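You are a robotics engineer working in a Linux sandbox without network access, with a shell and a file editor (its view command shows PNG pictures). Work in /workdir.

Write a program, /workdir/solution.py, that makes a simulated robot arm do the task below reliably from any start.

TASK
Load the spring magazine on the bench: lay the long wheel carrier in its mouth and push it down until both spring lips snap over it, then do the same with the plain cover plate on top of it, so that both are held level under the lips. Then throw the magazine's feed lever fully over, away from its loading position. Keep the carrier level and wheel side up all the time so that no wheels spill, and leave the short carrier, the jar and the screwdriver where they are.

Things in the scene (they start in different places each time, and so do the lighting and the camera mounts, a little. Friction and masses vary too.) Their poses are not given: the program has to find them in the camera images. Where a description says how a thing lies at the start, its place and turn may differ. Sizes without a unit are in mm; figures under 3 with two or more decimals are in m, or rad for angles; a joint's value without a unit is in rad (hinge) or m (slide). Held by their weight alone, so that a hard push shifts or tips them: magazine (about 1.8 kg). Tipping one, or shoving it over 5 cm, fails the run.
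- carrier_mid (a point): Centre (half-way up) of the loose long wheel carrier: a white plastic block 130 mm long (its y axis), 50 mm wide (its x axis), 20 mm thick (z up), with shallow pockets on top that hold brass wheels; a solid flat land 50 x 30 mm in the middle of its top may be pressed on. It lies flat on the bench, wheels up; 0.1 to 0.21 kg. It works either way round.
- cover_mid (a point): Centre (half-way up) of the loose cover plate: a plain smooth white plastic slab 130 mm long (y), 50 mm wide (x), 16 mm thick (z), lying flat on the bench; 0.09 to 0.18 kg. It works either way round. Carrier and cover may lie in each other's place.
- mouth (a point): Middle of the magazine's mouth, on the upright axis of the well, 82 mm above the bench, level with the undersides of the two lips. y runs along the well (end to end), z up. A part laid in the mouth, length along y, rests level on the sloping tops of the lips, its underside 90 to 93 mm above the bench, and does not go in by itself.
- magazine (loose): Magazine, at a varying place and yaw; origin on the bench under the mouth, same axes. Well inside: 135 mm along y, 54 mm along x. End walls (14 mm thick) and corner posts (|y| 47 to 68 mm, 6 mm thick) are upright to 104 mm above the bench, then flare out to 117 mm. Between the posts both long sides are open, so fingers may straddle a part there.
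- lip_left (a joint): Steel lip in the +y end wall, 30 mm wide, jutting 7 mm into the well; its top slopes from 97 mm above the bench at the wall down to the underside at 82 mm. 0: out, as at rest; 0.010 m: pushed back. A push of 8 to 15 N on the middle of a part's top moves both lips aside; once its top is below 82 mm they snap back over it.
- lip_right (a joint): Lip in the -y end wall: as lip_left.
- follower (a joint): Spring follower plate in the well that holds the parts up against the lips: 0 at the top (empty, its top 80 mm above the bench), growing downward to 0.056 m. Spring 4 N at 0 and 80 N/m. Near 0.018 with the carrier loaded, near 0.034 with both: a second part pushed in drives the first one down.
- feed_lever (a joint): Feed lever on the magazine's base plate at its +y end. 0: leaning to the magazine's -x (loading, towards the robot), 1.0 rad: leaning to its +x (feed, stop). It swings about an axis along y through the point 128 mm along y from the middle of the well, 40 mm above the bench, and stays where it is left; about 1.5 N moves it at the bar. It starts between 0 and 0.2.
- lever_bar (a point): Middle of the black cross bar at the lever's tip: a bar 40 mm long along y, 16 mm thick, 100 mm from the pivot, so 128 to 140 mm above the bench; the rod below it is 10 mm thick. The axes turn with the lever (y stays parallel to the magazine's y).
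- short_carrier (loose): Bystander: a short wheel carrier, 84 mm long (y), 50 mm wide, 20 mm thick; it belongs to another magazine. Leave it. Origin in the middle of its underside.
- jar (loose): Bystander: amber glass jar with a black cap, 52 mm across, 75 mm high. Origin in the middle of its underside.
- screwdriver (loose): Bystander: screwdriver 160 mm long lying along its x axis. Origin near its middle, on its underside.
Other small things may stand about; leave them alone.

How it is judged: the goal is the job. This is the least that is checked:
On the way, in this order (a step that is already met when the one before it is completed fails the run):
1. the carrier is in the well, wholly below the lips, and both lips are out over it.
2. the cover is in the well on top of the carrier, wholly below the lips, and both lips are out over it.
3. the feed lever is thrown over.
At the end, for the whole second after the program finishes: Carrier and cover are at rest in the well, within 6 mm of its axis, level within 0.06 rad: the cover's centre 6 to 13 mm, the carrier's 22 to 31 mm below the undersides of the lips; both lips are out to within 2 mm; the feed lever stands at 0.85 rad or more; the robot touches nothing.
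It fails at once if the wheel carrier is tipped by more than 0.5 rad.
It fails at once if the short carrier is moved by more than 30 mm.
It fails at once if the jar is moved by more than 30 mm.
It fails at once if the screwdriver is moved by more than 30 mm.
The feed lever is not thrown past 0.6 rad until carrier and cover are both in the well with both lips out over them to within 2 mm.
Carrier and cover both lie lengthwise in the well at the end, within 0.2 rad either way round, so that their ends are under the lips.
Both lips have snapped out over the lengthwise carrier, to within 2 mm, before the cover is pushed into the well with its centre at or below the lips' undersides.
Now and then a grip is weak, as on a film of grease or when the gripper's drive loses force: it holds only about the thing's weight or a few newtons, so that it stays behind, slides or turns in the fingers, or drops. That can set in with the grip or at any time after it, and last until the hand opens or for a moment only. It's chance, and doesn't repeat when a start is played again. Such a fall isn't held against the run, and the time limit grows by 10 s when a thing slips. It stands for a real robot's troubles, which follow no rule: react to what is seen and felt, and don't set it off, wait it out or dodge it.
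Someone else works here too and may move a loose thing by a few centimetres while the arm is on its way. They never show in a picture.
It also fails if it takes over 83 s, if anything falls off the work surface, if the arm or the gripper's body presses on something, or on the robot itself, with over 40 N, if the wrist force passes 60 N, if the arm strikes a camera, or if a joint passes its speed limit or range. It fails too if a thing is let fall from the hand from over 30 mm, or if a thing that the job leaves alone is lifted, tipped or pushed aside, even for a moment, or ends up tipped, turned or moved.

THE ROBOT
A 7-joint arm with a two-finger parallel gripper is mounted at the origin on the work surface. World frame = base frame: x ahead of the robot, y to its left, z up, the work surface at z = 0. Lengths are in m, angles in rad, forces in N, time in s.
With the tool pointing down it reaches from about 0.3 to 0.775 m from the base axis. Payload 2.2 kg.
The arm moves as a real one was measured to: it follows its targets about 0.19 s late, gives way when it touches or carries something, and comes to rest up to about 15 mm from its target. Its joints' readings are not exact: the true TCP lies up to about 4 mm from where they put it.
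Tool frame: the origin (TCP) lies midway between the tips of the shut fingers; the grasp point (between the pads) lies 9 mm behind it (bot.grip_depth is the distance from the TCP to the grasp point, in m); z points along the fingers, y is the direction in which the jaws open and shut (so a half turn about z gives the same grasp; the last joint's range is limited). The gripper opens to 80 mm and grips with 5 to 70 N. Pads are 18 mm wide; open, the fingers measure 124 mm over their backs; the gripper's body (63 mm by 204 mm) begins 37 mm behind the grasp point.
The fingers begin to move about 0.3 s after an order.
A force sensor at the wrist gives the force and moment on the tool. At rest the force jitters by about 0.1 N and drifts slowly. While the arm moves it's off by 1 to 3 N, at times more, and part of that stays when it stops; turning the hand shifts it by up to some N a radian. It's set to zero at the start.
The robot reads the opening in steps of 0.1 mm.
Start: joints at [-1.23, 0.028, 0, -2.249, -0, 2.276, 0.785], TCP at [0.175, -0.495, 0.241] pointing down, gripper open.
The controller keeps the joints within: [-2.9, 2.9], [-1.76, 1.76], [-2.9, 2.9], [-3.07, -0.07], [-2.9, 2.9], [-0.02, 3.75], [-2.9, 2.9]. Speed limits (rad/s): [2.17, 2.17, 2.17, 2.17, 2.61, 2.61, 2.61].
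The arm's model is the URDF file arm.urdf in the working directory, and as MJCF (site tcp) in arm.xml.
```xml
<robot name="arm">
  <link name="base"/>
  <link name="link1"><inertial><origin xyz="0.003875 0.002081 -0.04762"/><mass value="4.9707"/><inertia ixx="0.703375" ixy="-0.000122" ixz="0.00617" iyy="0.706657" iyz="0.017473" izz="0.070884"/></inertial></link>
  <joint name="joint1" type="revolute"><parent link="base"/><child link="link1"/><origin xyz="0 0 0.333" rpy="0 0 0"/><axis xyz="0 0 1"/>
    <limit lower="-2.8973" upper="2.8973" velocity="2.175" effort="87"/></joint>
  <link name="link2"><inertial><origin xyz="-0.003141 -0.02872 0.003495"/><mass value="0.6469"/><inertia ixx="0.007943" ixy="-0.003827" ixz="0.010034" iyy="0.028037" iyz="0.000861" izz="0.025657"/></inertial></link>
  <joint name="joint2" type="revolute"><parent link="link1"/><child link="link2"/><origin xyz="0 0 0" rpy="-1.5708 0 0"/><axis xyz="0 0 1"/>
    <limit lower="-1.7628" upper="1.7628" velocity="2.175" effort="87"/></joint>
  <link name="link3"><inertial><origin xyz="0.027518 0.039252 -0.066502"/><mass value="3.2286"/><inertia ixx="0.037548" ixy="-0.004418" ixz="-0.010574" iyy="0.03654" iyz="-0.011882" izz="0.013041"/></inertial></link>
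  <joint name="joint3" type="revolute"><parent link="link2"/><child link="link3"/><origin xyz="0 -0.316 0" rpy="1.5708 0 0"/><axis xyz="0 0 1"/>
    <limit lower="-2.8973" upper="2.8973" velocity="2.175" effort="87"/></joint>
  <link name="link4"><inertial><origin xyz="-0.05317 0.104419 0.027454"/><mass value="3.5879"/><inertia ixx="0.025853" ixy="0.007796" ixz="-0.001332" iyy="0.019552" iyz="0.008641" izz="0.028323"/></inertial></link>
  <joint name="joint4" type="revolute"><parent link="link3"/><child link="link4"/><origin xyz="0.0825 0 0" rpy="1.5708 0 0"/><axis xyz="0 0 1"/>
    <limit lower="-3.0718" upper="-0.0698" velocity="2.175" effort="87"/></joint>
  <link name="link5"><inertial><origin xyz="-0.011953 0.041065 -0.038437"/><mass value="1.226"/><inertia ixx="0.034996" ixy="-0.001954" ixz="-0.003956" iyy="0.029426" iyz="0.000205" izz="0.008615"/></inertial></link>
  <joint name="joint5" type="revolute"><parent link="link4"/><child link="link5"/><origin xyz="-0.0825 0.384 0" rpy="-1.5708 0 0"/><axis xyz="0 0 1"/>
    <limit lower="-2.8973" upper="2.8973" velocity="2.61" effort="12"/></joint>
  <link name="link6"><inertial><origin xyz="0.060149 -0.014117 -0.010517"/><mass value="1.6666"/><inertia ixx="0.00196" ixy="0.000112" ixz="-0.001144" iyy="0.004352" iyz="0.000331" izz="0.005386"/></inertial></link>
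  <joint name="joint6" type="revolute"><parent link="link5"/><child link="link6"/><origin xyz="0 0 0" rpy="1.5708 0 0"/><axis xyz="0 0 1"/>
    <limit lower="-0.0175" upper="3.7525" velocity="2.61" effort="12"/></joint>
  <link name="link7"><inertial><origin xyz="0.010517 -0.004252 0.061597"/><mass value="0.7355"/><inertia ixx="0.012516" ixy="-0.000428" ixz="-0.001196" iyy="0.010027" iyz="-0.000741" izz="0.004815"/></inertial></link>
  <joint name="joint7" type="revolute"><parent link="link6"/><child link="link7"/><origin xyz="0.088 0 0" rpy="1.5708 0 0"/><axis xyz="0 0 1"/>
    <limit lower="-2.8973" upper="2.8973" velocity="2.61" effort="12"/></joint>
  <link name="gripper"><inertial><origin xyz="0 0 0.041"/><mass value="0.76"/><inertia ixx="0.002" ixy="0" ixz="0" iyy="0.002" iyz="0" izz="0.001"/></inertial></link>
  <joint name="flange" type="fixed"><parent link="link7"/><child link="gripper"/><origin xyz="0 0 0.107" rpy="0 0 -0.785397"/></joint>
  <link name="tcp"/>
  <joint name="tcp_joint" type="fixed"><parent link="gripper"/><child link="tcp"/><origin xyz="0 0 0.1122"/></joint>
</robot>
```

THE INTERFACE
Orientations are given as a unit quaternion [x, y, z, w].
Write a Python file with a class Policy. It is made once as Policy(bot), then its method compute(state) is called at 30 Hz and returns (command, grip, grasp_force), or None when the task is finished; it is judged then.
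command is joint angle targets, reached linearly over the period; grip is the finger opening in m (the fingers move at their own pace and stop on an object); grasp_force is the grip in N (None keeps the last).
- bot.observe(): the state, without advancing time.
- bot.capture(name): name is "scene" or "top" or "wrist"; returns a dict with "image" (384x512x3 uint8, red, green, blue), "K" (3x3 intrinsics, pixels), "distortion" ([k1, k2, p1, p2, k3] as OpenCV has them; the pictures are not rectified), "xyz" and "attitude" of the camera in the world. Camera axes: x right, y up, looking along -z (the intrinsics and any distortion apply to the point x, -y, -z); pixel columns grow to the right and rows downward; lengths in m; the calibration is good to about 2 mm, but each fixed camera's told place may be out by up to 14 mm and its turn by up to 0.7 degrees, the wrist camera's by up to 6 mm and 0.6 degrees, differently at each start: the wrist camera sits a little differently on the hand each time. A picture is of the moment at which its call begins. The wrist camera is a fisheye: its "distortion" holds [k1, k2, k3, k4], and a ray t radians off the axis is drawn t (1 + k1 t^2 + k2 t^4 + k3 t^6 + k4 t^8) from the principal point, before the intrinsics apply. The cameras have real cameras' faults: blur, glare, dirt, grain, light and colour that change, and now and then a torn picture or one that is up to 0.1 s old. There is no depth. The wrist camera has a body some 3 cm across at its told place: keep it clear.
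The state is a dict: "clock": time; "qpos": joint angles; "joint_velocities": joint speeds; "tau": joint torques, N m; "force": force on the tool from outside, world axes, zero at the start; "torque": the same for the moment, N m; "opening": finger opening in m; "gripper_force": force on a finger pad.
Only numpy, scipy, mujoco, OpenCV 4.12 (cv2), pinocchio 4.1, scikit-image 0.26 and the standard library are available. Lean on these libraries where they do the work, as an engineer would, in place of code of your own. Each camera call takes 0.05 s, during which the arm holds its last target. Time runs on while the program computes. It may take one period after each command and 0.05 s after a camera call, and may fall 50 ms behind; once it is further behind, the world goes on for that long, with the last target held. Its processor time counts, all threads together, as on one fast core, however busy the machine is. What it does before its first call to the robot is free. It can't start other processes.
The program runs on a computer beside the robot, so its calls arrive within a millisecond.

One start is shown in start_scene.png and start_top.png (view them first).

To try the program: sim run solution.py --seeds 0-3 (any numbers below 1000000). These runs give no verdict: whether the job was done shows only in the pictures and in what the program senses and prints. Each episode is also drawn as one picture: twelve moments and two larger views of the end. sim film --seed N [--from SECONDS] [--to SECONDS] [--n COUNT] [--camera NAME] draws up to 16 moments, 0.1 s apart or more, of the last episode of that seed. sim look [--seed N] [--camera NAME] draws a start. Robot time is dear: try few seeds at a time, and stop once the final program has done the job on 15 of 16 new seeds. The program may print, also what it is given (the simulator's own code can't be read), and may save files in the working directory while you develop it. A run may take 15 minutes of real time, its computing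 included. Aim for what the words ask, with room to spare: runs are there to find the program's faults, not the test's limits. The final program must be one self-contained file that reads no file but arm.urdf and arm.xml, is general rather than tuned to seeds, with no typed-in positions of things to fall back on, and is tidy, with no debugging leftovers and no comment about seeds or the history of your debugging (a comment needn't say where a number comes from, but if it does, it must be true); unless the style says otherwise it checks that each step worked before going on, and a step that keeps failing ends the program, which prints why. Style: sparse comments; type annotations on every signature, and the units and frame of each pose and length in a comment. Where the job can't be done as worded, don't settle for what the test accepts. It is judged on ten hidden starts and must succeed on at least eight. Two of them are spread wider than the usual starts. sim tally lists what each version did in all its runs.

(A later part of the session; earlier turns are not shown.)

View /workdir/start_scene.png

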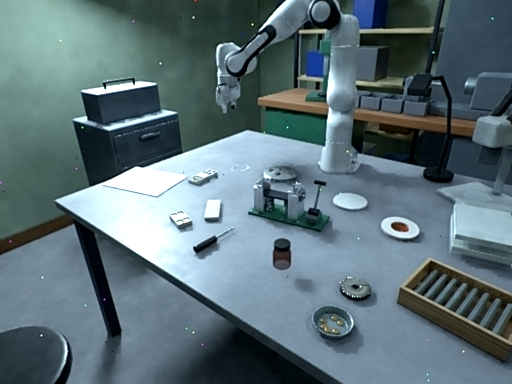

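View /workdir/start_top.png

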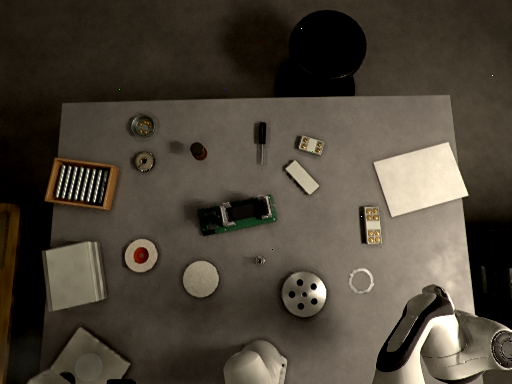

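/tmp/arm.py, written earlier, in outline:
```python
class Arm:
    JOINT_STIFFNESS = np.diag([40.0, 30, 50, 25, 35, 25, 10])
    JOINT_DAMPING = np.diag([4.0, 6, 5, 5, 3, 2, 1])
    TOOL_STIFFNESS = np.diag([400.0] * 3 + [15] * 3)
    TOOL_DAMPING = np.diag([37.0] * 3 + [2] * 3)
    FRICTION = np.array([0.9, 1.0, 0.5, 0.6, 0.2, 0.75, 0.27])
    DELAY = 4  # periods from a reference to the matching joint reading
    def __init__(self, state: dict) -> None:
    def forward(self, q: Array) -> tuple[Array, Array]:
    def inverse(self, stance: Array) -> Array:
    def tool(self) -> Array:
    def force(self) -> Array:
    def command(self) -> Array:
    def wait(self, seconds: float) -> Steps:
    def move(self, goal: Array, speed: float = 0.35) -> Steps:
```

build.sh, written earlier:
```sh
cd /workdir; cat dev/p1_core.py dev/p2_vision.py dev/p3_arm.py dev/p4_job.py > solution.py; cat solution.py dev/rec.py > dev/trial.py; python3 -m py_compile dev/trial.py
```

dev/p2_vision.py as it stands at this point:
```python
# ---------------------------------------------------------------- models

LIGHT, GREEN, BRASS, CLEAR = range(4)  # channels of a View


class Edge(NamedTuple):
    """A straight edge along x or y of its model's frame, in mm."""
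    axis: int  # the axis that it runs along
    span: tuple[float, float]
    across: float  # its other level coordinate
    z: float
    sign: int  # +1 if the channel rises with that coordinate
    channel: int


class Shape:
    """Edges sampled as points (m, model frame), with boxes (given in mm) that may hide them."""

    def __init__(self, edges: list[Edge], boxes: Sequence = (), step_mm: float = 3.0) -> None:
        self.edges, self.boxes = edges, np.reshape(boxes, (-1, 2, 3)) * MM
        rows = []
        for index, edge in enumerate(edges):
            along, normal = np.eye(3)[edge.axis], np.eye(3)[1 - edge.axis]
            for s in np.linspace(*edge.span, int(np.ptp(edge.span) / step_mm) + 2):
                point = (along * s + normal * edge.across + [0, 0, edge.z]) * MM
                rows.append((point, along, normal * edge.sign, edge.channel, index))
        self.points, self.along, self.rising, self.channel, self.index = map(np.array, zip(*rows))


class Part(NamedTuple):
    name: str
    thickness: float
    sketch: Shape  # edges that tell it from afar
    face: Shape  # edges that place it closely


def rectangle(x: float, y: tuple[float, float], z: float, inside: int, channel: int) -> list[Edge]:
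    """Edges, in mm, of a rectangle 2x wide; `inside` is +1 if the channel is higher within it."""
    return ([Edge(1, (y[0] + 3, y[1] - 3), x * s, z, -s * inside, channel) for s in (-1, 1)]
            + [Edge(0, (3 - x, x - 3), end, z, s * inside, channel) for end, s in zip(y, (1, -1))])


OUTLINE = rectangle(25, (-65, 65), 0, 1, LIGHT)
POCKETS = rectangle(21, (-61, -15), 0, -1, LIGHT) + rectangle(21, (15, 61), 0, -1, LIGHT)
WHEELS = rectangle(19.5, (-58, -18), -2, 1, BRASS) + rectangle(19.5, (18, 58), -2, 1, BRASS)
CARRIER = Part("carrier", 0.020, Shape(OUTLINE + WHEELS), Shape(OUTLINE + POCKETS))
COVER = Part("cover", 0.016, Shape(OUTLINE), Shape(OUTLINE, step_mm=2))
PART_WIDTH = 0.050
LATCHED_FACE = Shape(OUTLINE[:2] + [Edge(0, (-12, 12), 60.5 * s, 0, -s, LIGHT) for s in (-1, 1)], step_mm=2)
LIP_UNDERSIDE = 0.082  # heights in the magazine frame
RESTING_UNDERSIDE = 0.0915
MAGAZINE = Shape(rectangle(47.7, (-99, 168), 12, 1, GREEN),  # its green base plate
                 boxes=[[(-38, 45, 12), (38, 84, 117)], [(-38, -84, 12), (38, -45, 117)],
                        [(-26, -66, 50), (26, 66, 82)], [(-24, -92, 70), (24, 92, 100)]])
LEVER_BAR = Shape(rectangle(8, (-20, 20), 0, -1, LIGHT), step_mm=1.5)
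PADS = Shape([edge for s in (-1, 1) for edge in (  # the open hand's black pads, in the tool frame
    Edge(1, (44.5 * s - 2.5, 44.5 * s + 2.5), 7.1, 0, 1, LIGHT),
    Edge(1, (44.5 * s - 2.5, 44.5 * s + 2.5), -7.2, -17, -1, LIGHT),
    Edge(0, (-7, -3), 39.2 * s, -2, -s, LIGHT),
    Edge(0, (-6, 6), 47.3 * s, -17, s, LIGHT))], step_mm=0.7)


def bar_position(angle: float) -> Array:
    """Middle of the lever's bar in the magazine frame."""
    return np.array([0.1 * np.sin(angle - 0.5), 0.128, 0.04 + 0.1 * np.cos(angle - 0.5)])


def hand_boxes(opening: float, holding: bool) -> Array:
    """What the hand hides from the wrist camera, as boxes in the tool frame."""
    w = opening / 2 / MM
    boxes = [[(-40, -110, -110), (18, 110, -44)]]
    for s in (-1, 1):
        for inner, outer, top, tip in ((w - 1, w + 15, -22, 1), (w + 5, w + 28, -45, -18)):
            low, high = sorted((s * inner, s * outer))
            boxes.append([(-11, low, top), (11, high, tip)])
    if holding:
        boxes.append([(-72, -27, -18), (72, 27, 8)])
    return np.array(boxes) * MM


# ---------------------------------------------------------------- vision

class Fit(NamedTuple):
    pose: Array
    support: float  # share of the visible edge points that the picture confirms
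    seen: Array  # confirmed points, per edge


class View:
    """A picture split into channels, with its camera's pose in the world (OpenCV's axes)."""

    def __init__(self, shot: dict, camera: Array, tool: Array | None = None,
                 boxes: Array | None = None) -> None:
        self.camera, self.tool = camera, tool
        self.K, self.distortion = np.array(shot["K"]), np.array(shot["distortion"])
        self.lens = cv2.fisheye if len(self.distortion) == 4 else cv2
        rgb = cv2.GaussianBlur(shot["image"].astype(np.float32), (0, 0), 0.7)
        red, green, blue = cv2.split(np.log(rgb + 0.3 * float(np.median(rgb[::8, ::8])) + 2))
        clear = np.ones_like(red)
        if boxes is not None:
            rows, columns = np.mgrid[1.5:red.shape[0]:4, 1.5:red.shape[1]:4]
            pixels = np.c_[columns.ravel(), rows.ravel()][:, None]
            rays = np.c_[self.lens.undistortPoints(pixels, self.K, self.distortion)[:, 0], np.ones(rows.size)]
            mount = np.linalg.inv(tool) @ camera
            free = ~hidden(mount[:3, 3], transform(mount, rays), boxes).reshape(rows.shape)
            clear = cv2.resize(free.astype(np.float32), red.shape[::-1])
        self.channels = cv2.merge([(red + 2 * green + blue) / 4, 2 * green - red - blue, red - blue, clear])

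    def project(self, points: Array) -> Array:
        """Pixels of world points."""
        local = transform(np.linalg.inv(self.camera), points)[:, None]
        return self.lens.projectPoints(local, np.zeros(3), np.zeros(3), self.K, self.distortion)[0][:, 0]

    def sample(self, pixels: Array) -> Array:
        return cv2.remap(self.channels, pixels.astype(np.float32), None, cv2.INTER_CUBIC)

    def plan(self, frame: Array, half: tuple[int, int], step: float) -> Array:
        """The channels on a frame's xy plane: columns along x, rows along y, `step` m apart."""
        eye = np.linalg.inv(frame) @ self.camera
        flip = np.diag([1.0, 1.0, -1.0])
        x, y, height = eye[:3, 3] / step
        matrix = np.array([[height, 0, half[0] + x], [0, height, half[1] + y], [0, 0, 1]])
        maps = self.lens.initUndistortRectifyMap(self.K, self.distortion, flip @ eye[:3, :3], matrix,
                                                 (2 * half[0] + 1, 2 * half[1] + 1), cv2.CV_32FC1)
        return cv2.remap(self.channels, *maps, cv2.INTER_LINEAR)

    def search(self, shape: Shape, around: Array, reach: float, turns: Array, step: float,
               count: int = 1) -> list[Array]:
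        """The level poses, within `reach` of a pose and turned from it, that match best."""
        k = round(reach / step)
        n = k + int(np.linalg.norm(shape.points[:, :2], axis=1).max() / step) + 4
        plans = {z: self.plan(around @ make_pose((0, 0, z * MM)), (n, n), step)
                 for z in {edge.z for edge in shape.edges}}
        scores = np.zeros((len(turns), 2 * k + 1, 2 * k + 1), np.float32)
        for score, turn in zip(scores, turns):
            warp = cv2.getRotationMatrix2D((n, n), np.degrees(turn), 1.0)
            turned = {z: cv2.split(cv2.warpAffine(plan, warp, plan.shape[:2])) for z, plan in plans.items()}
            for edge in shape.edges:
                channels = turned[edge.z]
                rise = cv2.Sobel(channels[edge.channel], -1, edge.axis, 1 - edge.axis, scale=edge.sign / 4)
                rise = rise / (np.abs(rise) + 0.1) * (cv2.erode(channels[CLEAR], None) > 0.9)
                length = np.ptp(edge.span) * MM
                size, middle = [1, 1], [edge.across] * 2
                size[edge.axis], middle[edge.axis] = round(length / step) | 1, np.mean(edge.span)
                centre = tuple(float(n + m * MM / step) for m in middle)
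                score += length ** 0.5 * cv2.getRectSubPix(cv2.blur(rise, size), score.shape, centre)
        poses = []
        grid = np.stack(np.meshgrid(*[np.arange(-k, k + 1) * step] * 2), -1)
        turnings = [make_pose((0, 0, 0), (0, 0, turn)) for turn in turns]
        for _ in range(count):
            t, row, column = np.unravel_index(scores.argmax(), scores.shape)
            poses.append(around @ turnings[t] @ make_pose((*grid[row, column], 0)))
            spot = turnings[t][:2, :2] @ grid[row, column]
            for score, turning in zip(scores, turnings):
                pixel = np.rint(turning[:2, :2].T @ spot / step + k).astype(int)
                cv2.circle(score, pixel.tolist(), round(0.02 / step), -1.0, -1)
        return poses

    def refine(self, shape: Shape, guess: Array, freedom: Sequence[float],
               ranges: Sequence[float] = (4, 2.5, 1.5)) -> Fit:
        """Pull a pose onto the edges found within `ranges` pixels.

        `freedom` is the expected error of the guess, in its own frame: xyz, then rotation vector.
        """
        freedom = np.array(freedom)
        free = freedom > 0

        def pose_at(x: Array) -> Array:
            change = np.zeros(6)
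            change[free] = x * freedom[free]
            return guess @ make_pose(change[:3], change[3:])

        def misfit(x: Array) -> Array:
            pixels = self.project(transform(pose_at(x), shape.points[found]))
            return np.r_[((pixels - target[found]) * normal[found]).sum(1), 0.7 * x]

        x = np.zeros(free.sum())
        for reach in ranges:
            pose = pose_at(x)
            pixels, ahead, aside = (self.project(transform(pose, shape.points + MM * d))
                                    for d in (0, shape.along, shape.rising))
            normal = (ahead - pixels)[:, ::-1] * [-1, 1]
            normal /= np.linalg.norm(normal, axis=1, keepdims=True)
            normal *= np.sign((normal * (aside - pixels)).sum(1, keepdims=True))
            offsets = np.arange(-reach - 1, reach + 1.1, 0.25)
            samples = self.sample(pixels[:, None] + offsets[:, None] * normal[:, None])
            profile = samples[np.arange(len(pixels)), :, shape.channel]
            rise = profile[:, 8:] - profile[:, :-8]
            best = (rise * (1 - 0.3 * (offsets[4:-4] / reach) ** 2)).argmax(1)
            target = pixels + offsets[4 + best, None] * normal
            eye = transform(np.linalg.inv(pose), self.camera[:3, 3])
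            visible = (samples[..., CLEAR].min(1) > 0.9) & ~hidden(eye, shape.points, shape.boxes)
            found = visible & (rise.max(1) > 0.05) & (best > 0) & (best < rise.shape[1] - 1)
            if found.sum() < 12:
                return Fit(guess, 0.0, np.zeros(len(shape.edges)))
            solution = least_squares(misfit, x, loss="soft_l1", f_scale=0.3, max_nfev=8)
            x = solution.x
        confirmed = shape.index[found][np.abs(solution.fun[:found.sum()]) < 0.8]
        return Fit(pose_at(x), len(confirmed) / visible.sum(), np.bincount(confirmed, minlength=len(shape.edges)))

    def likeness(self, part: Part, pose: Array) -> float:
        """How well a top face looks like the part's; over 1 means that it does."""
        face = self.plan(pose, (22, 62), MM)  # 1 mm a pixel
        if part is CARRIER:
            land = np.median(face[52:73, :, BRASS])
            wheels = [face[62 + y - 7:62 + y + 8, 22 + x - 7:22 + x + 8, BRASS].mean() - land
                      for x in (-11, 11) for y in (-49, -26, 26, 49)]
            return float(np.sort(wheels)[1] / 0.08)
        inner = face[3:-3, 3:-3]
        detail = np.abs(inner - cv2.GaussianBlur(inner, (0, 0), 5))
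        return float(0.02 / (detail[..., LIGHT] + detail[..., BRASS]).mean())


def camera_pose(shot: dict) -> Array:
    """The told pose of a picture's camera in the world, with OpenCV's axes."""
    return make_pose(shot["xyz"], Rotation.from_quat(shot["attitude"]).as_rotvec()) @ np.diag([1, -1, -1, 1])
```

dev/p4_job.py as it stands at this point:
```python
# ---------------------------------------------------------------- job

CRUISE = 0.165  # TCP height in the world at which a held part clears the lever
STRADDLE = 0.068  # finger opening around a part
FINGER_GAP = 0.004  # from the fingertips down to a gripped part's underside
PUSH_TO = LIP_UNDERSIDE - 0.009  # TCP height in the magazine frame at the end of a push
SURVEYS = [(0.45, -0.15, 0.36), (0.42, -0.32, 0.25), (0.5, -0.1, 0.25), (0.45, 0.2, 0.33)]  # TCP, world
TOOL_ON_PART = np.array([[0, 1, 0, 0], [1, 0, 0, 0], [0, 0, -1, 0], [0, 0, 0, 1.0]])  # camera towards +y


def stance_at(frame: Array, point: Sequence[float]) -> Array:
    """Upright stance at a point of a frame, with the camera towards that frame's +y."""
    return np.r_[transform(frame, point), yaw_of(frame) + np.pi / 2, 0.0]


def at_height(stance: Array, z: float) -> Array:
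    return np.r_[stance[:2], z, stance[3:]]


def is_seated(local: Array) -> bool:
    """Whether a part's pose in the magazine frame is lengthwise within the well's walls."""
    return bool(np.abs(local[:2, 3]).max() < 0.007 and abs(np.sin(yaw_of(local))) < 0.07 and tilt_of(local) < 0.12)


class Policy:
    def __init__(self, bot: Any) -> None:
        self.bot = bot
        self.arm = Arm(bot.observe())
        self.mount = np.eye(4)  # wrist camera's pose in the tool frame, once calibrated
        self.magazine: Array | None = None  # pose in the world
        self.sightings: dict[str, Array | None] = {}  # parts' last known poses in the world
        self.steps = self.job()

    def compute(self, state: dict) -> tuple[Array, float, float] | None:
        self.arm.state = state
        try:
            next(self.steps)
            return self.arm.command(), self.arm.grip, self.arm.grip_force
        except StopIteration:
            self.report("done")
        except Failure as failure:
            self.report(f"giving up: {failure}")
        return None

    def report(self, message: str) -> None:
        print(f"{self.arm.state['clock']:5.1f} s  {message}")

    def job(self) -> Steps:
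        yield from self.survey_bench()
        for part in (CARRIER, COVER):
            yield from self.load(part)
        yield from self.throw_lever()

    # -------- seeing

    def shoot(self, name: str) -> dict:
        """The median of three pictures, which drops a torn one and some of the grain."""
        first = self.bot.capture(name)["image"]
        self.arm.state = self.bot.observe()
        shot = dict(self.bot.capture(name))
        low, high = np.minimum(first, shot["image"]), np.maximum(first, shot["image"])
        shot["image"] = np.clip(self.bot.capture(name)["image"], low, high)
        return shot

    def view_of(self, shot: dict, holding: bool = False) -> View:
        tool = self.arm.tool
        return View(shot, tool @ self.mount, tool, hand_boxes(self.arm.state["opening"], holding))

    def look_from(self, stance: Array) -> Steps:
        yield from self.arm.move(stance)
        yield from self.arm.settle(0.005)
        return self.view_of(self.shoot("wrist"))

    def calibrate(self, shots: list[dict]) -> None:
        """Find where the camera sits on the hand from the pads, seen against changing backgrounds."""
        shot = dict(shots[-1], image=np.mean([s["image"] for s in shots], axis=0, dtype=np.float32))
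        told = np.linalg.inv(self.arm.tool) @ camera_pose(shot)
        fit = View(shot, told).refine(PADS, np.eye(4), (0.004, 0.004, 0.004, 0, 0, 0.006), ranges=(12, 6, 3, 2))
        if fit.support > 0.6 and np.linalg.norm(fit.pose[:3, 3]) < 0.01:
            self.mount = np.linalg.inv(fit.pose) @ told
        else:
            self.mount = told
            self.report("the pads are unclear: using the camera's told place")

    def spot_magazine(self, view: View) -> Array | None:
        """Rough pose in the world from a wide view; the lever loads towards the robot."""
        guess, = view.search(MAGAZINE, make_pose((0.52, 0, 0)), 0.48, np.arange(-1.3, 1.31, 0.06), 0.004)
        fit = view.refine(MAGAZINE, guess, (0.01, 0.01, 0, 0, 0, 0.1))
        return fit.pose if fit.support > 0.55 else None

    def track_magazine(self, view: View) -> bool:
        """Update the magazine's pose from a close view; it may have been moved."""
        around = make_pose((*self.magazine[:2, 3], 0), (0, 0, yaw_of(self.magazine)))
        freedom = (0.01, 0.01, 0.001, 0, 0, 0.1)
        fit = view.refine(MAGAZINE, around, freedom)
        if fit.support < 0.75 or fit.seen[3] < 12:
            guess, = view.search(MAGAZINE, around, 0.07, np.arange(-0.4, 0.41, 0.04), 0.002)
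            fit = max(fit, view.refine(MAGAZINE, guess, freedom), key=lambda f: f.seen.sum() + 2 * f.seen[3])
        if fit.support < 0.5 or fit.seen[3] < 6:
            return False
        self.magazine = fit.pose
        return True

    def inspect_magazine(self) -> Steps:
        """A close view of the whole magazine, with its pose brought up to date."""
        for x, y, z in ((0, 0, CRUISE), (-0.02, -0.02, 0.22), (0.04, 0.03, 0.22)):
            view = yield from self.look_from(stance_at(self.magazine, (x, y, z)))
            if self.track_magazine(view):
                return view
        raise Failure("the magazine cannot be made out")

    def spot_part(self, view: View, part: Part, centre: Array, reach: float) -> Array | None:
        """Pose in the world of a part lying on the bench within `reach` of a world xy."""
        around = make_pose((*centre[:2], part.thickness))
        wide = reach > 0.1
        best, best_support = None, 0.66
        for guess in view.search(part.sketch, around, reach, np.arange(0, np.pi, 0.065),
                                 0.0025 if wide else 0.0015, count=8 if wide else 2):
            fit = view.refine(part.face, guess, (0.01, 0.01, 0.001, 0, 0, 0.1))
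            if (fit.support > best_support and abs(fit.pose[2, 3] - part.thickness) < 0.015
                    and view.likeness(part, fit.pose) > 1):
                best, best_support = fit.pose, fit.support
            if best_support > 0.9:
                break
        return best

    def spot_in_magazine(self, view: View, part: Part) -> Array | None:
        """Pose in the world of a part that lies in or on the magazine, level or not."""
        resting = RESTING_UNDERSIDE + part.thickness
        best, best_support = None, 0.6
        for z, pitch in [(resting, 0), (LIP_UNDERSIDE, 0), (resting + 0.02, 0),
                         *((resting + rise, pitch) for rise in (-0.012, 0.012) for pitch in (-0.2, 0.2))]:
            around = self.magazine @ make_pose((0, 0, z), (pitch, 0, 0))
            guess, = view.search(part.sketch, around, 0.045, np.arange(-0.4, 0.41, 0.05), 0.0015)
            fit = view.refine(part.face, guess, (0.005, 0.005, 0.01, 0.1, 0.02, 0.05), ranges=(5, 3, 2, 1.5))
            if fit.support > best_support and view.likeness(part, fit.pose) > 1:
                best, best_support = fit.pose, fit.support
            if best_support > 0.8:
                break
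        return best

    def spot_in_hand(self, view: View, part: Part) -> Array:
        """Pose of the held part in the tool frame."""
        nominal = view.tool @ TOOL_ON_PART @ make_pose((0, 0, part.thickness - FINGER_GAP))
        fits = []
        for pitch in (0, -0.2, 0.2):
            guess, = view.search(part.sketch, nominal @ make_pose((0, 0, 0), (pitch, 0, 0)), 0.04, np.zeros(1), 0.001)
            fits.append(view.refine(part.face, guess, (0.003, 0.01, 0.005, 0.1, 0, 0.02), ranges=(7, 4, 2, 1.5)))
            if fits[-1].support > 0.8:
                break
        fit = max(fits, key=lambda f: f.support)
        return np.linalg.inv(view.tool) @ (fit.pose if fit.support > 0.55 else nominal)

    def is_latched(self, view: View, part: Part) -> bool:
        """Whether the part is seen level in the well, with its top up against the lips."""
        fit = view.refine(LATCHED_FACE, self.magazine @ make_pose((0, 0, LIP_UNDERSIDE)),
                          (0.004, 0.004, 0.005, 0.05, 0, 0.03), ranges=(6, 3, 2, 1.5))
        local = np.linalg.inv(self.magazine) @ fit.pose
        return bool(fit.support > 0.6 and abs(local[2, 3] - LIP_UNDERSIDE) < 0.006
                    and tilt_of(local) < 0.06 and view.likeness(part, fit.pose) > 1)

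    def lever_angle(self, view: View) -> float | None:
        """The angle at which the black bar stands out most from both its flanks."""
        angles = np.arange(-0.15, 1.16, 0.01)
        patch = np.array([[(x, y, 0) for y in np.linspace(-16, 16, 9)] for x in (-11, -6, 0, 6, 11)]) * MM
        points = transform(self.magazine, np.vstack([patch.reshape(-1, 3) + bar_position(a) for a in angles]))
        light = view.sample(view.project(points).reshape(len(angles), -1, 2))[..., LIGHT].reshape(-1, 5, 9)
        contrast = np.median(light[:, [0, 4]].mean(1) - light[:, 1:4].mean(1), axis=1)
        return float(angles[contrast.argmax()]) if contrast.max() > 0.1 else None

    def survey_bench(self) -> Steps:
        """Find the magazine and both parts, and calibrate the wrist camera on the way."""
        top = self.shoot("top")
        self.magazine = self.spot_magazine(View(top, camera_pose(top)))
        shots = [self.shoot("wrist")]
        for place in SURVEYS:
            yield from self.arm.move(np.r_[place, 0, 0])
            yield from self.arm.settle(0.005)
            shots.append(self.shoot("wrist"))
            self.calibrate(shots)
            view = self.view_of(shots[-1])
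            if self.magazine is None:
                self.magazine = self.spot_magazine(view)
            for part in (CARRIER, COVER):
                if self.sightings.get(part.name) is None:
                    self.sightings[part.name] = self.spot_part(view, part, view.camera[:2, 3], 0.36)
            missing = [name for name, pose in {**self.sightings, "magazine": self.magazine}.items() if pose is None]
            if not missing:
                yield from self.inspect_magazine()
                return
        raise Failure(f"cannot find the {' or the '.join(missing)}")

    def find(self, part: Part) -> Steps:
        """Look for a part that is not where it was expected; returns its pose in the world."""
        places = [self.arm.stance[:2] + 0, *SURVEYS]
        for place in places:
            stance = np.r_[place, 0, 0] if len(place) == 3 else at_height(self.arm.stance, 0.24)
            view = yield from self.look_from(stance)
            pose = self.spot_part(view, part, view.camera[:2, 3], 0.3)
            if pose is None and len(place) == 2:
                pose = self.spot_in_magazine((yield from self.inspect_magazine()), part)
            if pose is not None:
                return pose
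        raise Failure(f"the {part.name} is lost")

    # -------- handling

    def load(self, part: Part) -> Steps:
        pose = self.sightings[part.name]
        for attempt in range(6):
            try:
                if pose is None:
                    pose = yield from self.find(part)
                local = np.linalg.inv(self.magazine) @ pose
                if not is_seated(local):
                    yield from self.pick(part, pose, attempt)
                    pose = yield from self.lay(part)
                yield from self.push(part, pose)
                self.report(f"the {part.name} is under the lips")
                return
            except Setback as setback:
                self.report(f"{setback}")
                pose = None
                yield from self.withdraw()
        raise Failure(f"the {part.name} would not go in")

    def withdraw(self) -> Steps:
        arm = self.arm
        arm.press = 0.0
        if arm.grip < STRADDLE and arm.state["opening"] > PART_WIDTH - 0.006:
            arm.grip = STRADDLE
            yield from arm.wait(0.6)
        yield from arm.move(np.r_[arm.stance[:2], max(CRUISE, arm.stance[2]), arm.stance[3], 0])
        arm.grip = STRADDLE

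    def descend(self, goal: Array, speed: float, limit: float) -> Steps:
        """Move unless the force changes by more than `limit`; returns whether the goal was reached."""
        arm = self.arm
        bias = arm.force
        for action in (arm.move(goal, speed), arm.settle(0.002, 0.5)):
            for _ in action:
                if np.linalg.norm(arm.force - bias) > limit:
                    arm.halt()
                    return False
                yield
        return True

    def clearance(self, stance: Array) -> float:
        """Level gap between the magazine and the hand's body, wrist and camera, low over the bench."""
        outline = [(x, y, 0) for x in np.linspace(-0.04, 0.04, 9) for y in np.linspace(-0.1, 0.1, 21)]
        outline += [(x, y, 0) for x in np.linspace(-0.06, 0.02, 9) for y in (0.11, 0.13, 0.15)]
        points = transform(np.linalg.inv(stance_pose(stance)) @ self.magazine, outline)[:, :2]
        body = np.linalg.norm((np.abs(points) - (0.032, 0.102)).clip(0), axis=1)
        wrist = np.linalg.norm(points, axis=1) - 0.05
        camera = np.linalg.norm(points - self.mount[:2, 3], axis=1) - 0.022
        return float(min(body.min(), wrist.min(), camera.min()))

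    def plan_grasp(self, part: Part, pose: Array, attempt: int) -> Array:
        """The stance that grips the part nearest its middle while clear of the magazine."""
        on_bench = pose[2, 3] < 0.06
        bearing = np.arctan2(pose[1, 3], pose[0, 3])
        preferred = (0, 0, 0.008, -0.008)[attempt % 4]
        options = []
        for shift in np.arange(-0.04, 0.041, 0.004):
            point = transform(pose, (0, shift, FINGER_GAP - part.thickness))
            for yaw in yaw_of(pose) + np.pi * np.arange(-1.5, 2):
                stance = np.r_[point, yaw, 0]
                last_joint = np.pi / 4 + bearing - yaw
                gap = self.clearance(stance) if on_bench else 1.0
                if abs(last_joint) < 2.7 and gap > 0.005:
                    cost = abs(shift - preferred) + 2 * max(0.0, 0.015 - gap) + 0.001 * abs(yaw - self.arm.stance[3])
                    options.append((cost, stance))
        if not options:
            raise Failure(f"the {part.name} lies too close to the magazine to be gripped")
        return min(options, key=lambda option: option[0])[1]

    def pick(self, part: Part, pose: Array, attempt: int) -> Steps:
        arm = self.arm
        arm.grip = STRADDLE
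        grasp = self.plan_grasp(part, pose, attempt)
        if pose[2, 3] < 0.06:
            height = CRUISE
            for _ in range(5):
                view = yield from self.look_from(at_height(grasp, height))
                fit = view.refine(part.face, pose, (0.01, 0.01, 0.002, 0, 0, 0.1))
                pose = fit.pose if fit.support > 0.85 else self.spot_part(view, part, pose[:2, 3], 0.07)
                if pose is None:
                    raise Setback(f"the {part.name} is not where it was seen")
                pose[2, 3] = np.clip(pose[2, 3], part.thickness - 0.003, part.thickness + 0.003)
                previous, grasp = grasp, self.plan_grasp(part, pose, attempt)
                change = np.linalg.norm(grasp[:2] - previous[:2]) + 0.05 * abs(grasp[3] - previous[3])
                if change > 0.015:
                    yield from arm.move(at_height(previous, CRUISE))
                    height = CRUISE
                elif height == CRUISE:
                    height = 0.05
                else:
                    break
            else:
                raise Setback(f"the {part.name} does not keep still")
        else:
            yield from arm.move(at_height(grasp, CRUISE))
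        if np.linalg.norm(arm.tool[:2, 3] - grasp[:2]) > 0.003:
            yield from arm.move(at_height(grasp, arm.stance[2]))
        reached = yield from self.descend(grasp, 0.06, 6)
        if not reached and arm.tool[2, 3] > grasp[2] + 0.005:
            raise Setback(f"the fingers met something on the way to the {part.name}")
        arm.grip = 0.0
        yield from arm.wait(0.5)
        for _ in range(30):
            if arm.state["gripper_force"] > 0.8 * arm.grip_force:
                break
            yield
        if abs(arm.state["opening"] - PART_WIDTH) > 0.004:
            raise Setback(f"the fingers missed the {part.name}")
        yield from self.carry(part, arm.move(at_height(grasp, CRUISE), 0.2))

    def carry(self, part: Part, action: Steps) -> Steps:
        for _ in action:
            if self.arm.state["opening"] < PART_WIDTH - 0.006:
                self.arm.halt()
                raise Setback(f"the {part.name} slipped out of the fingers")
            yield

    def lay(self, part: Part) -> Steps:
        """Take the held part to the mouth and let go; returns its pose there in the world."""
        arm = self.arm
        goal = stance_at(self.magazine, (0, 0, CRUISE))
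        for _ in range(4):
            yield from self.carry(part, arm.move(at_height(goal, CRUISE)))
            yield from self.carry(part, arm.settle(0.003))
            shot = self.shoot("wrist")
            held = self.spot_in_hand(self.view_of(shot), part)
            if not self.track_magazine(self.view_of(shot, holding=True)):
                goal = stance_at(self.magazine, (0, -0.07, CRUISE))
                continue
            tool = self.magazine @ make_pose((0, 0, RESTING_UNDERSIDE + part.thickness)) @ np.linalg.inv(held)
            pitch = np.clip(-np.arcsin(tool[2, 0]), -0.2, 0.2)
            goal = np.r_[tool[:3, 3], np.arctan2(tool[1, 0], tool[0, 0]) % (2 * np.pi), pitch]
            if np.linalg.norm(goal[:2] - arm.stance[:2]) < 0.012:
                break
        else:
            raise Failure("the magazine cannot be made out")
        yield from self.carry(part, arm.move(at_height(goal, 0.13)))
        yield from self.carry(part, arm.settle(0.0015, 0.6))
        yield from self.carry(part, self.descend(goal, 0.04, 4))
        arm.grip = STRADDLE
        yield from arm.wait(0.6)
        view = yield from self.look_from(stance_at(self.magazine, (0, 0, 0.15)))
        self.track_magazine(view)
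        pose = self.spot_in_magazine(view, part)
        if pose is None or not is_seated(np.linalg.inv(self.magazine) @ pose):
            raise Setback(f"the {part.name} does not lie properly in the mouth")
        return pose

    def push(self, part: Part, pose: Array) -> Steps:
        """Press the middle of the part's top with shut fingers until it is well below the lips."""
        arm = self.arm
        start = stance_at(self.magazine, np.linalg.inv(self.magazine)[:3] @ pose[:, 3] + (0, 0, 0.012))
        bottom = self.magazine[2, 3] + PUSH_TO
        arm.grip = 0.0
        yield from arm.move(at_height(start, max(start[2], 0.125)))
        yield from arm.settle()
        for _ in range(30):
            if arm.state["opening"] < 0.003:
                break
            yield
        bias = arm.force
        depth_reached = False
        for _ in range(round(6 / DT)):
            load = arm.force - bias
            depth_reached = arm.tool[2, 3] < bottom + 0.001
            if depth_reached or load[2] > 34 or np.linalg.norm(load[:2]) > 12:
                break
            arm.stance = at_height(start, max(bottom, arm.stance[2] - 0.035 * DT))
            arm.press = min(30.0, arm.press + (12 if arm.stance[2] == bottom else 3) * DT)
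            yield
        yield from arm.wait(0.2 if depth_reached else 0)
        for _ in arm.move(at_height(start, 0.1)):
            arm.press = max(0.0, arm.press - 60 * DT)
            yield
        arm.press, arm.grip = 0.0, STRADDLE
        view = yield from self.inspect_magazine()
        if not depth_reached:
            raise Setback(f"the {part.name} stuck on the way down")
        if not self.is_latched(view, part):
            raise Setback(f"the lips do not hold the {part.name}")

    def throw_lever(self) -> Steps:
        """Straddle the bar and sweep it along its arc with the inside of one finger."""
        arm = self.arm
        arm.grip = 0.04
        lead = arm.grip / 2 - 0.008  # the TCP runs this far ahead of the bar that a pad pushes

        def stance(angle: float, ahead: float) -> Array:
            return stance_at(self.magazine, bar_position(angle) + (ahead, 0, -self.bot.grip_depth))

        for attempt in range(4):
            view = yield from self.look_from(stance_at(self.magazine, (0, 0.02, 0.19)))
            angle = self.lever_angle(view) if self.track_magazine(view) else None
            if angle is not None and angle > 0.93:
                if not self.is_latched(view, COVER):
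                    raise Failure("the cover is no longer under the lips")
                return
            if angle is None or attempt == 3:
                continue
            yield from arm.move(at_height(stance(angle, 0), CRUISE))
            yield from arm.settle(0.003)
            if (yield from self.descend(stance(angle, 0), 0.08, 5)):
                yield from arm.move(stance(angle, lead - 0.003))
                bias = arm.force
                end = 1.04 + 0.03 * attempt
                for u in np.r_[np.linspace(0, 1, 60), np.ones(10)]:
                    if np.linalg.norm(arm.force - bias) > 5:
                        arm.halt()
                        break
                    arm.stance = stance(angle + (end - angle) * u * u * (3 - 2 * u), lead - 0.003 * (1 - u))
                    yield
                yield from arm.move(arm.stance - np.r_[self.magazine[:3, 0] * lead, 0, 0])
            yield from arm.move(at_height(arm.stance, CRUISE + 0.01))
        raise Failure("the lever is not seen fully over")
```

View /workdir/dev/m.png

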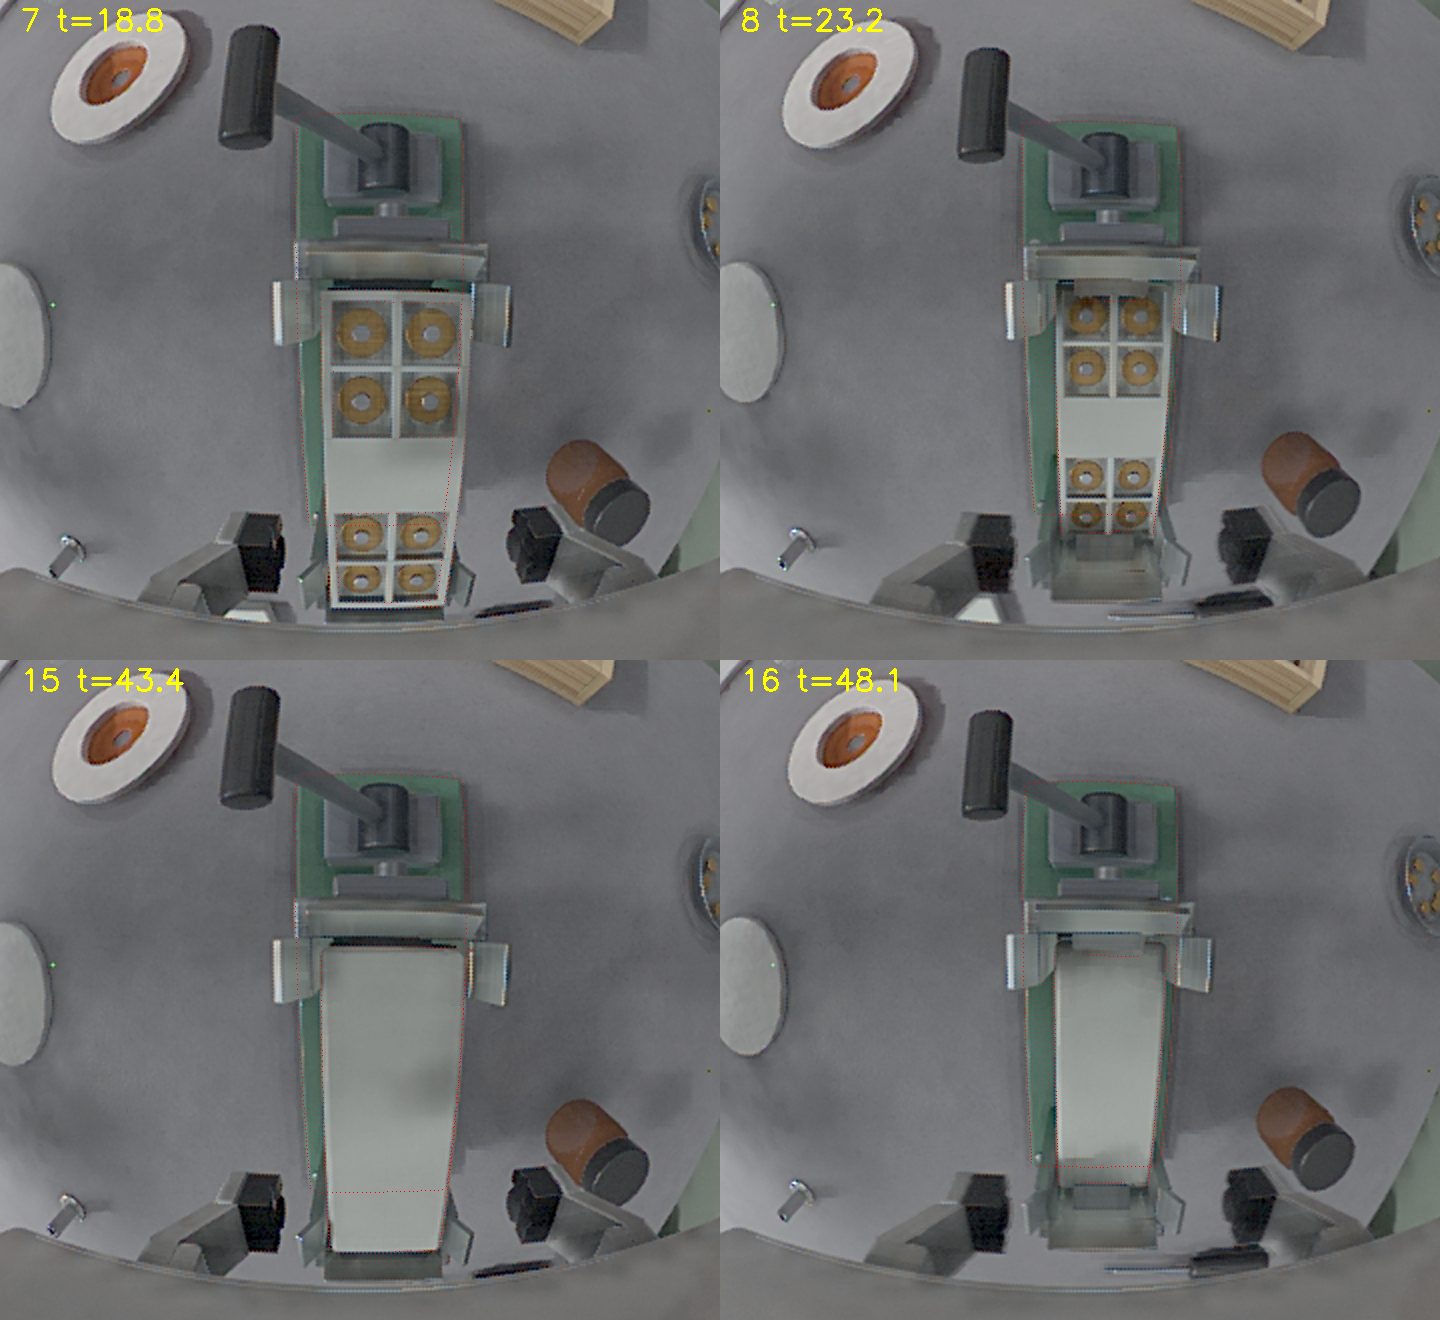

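```bash
cd /workdir; python3 - <<'E'
def sub(f,pairs):
    s=open(f).read()
    for a,b in pairs:
        assert s.count(a)==1,(a,s.count(a)); s=s.replace(a,b)
    open(f,'w').write(s)
sub('dev/p2_vision.py',[
("""LATCHED_FACE = Shape(OUTLINE[:2] + [Edge(0, (-12, 12), 60.5 * s, 0, -s, LIGHT) for s in (-1, 1)], step_mm=2)""","""LATCHED_FACE = Shape([Edge(1, (-52, 52), 24.8 * s, 0, -s, LIGHT) for s in (-1, 1)], step_mm=2)"""),
("Shape(OUTLINE, step_mm=2))","Shape(rectangle(24.6, (-64.6, 64.6), 0, 1, LIGHT), step_mm=2))"),
("(26, 66, 82)","(26, 66, 113)"),("float(0.02 / (detail","float(0.045 / (detail"),
])
sub('dev/p4_job.py',[
("LIP_UNDERSIDE - 0.009","LIP_UNDERSIDE - 0.010"),
("""    return bool(np.abs(local[:2, 3]).max() < 0.007 and abs(np.sin(yaw_of(local))) < 0.07 and tilt_of(local) < 0.12)""",
"""    return bool(np.abs(local[:2, 3]).max() < 0.008 and abs(np.sin(yaw_of(local))) < 0.08
                and (tilt_of(local) < 0.17 or local[2, 3] < 0.097))"""),
("(0.01, 0.01, 0.001, 0, 0, 0.1)\n        fit = view.refine(MAGAZINE","(0.01, 0.01, 0.0004, 0, 0, 0.1)\n        fit = view.refine(MAGAZINE"),
("if fits[-1].support > 0.8:","if fits[-1].support > 0.7:"),
("(0.004, 0.004, 0.005, 0.05, 0, 0.03)","(0.004, 0, 0.005, 0.05, 0, 0.03)"),
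("abs(local[2, 3] - LIP_UNDERSIDE) < 0.006\n                    and tilt_of(local) < 0.06","abs(local[2, 3] - LIP_UNDERSIDE) < 0.009\n                    and tilt_of(local) < 0.09"),
("pose = fit.pose if fit.support > 0.85 else self.spot_part(view, part, pose[:2, 3], 0.07)","""unmoved = fit.support > 0.75 and fit.seen[:4].min() > 5
                pose = fit.pose if unmoved else self.spot_part(view, part, pose[:2, 3], 0.07)"""),
("""        arm.grip = STRADDLE
        yield from arm.wait(0.6)
        view = yield from self.look_from(stance_at(self.magazine, (0, 0, 0.15)))
        self.track_magazine(view)
""","""        arm.halt()
        arm.grip = STRADDLE
        yield from arm.wait(0.6)
        view = yield from self.look_from(stance_at(self.magazine, (0, 0, CRUISE)))
        self.track_magazine(view)
"""),
])
s=open('dev/p4_job.py').read()
s=s[:s.index('    def throw_lever')]+'''    def throw_lever(self) -> Steps:
        self.arm.grip = LEVER_OPENING
        for attempt in range(5):
            view = yield from self.look_from(stance_at(self.magazine, (0, 0.03, 0.18 + 0.02 * (attempt // 2))))
            angle = self.lever_angle(view) if self.track_magazine(view) else None
            if angle is None:
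                continue
            if angle > 0.93:
                return
            if attempt < 4:
                yield from self.sweep_lever(angle, 1.025 + 0.02 * attempt)
        raise Failure("the lever is not seen fully over")

    def sweep_lever(self, start: float, end: float) -> Steps:
        """Straddle the bar and sweep it from one angle to another with the inside of one finger."""
        arm = self.arm
        lead = LEVER_OPENING / 2 - 0.008  # the TCP runs this far ahead of the bar that a pad pushes

        def stance(angle: float, ahead: float) -> Array:
            # The pad slides up the bar while it rises, so that friction helps instead of jamming it.
            overlap = np.interp(angle, (0, 0.5, 1), (0.016, 0.008, 0.008))
            return stance_at(self.magazine, bar_position(angle) + (ahead, 0, -overlap))

        yield from arm.move(at_height(stance(start, 0), CRUISE))
        yield from arm.settle(0.004)
        if (yield from self.descend(stance(start, 0), 0.08, 5)):
            bias, forward = arm.force, self.magazine[:3, 0]
            yield from arm.move(stance(start, lead - 0.002))
            resistance = 0.0
            for u in np.r_[np.linspace(0, 1, 70), np.ones(10)]:
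                angle = start + (end - start) * u * u * (3 - 2 * u)
                resistance += 0.4 * ((bias - arm.force) @ forward - resistance)
                if resistance > (3 if angle > 0.99 else 5.5):
                    break
                arm.stance = stance(angle, lead - 0.002 * (1 - u))
                yield
            arm.halt()
            yield from arm.move(arm.stance - np.r_[forward * 0.007, 0, 0])
        yield from arm.move(at_height(arm.stance, CRUISE + 0.005))
'''
s=s.replace("FINGER_GAP = 0.004","LEVER_OPENING = 0.044  # finger opening around the lever's bar\nFINGER_GAP = 0.004")
open('dev/p4_job.py','w').write(s)
E
bash dev/build.sh; sim run dev/trial.py --seeds 7,11,25,18
```

```text
seed 7: ran (57.11 s, 1.93 s of it while the program computed)
  peaks (forces smoothed over 0.04 s; joint_speed as a share of its limit): {'wrist_N': 7.2, 'joint_speed': 0.77}
  printed:
     11.9 s  the carrier slipped out of the fingers
     30.7 s  the carrier is under the lips
     47.6 s  the cover is under the lips
     48.5 s  lever 0.020000000000000157
     55.7 s  lever 0.990000000000001
     55.7 s  done
    saved data/r_215732595.pkl
seed 11: ran (56.02 s, 1.52 s of it while the program computed)
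  peaks (forces smoothed over 0.04 s; joint_speed as a share of its limit): {'wrist_N': 11.23, 'joint_speed': 0.47}
  printed:
     21.4 s  the carrier is under the lips
     32.6 s  the cover does not lie properly in the mouth
     46.8 s  the cover is under the lips
     47.6 s  lever -0.01999999999999988
     54.6 s  lever 0.990000000000001
     54.6 s  done
    saved data/r_215717290.pkl
seed 25: ran (51.13 s, 1.29 s of it while the program computed)
  peaks (forces smoothed over 0.04 s; joint_speed as a share of its limit): {'wrist_N': 7.1, 'joint_speed': 0.75}
  printed:
     24.7 s  the carrier is under the lips
     41.6 s  the cover is under the lips
     42.5 s  lever 1.3877787807814457e-16
     49.7 s  lever 1.0100000000000011
     49.7 s  done
    saved data/r_215712582.pkl
seed 18: ran (70.18 s, 1.85 s of it while the program computed)
  peaks (forces smoothed over 0.04 s; joint_speed as a share of its limit): {'wrist_N': 8.76, 'joint_speed': 0.44}; upsets: ['carrier was moved 35 mm at 7.1 s']
  printed:
     24.2 s  the carrier is under the lips
     35.4 s  the cover does not lie properly in the mouth
     45.2 s  the cover does not lie properly in the mouth
     61.1 s  the cover is under the lips
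     62.0 s  lever 0.1700000000000003
     68.8 s  lever 1.0100000000000011
     68.8 s  done
    saved data/r_215741073.pkl
seed 7 drawn, picture: /workdir/pics/film_6_7.png
seed 11 drawn, picture: /workdir/pics/film_6_11.png
seed 18 drawn, picture: /workdir/pics/film_6_18.png
seed 25 drawn, picture: /workdir/pics/film_6_25.png
4 run
```

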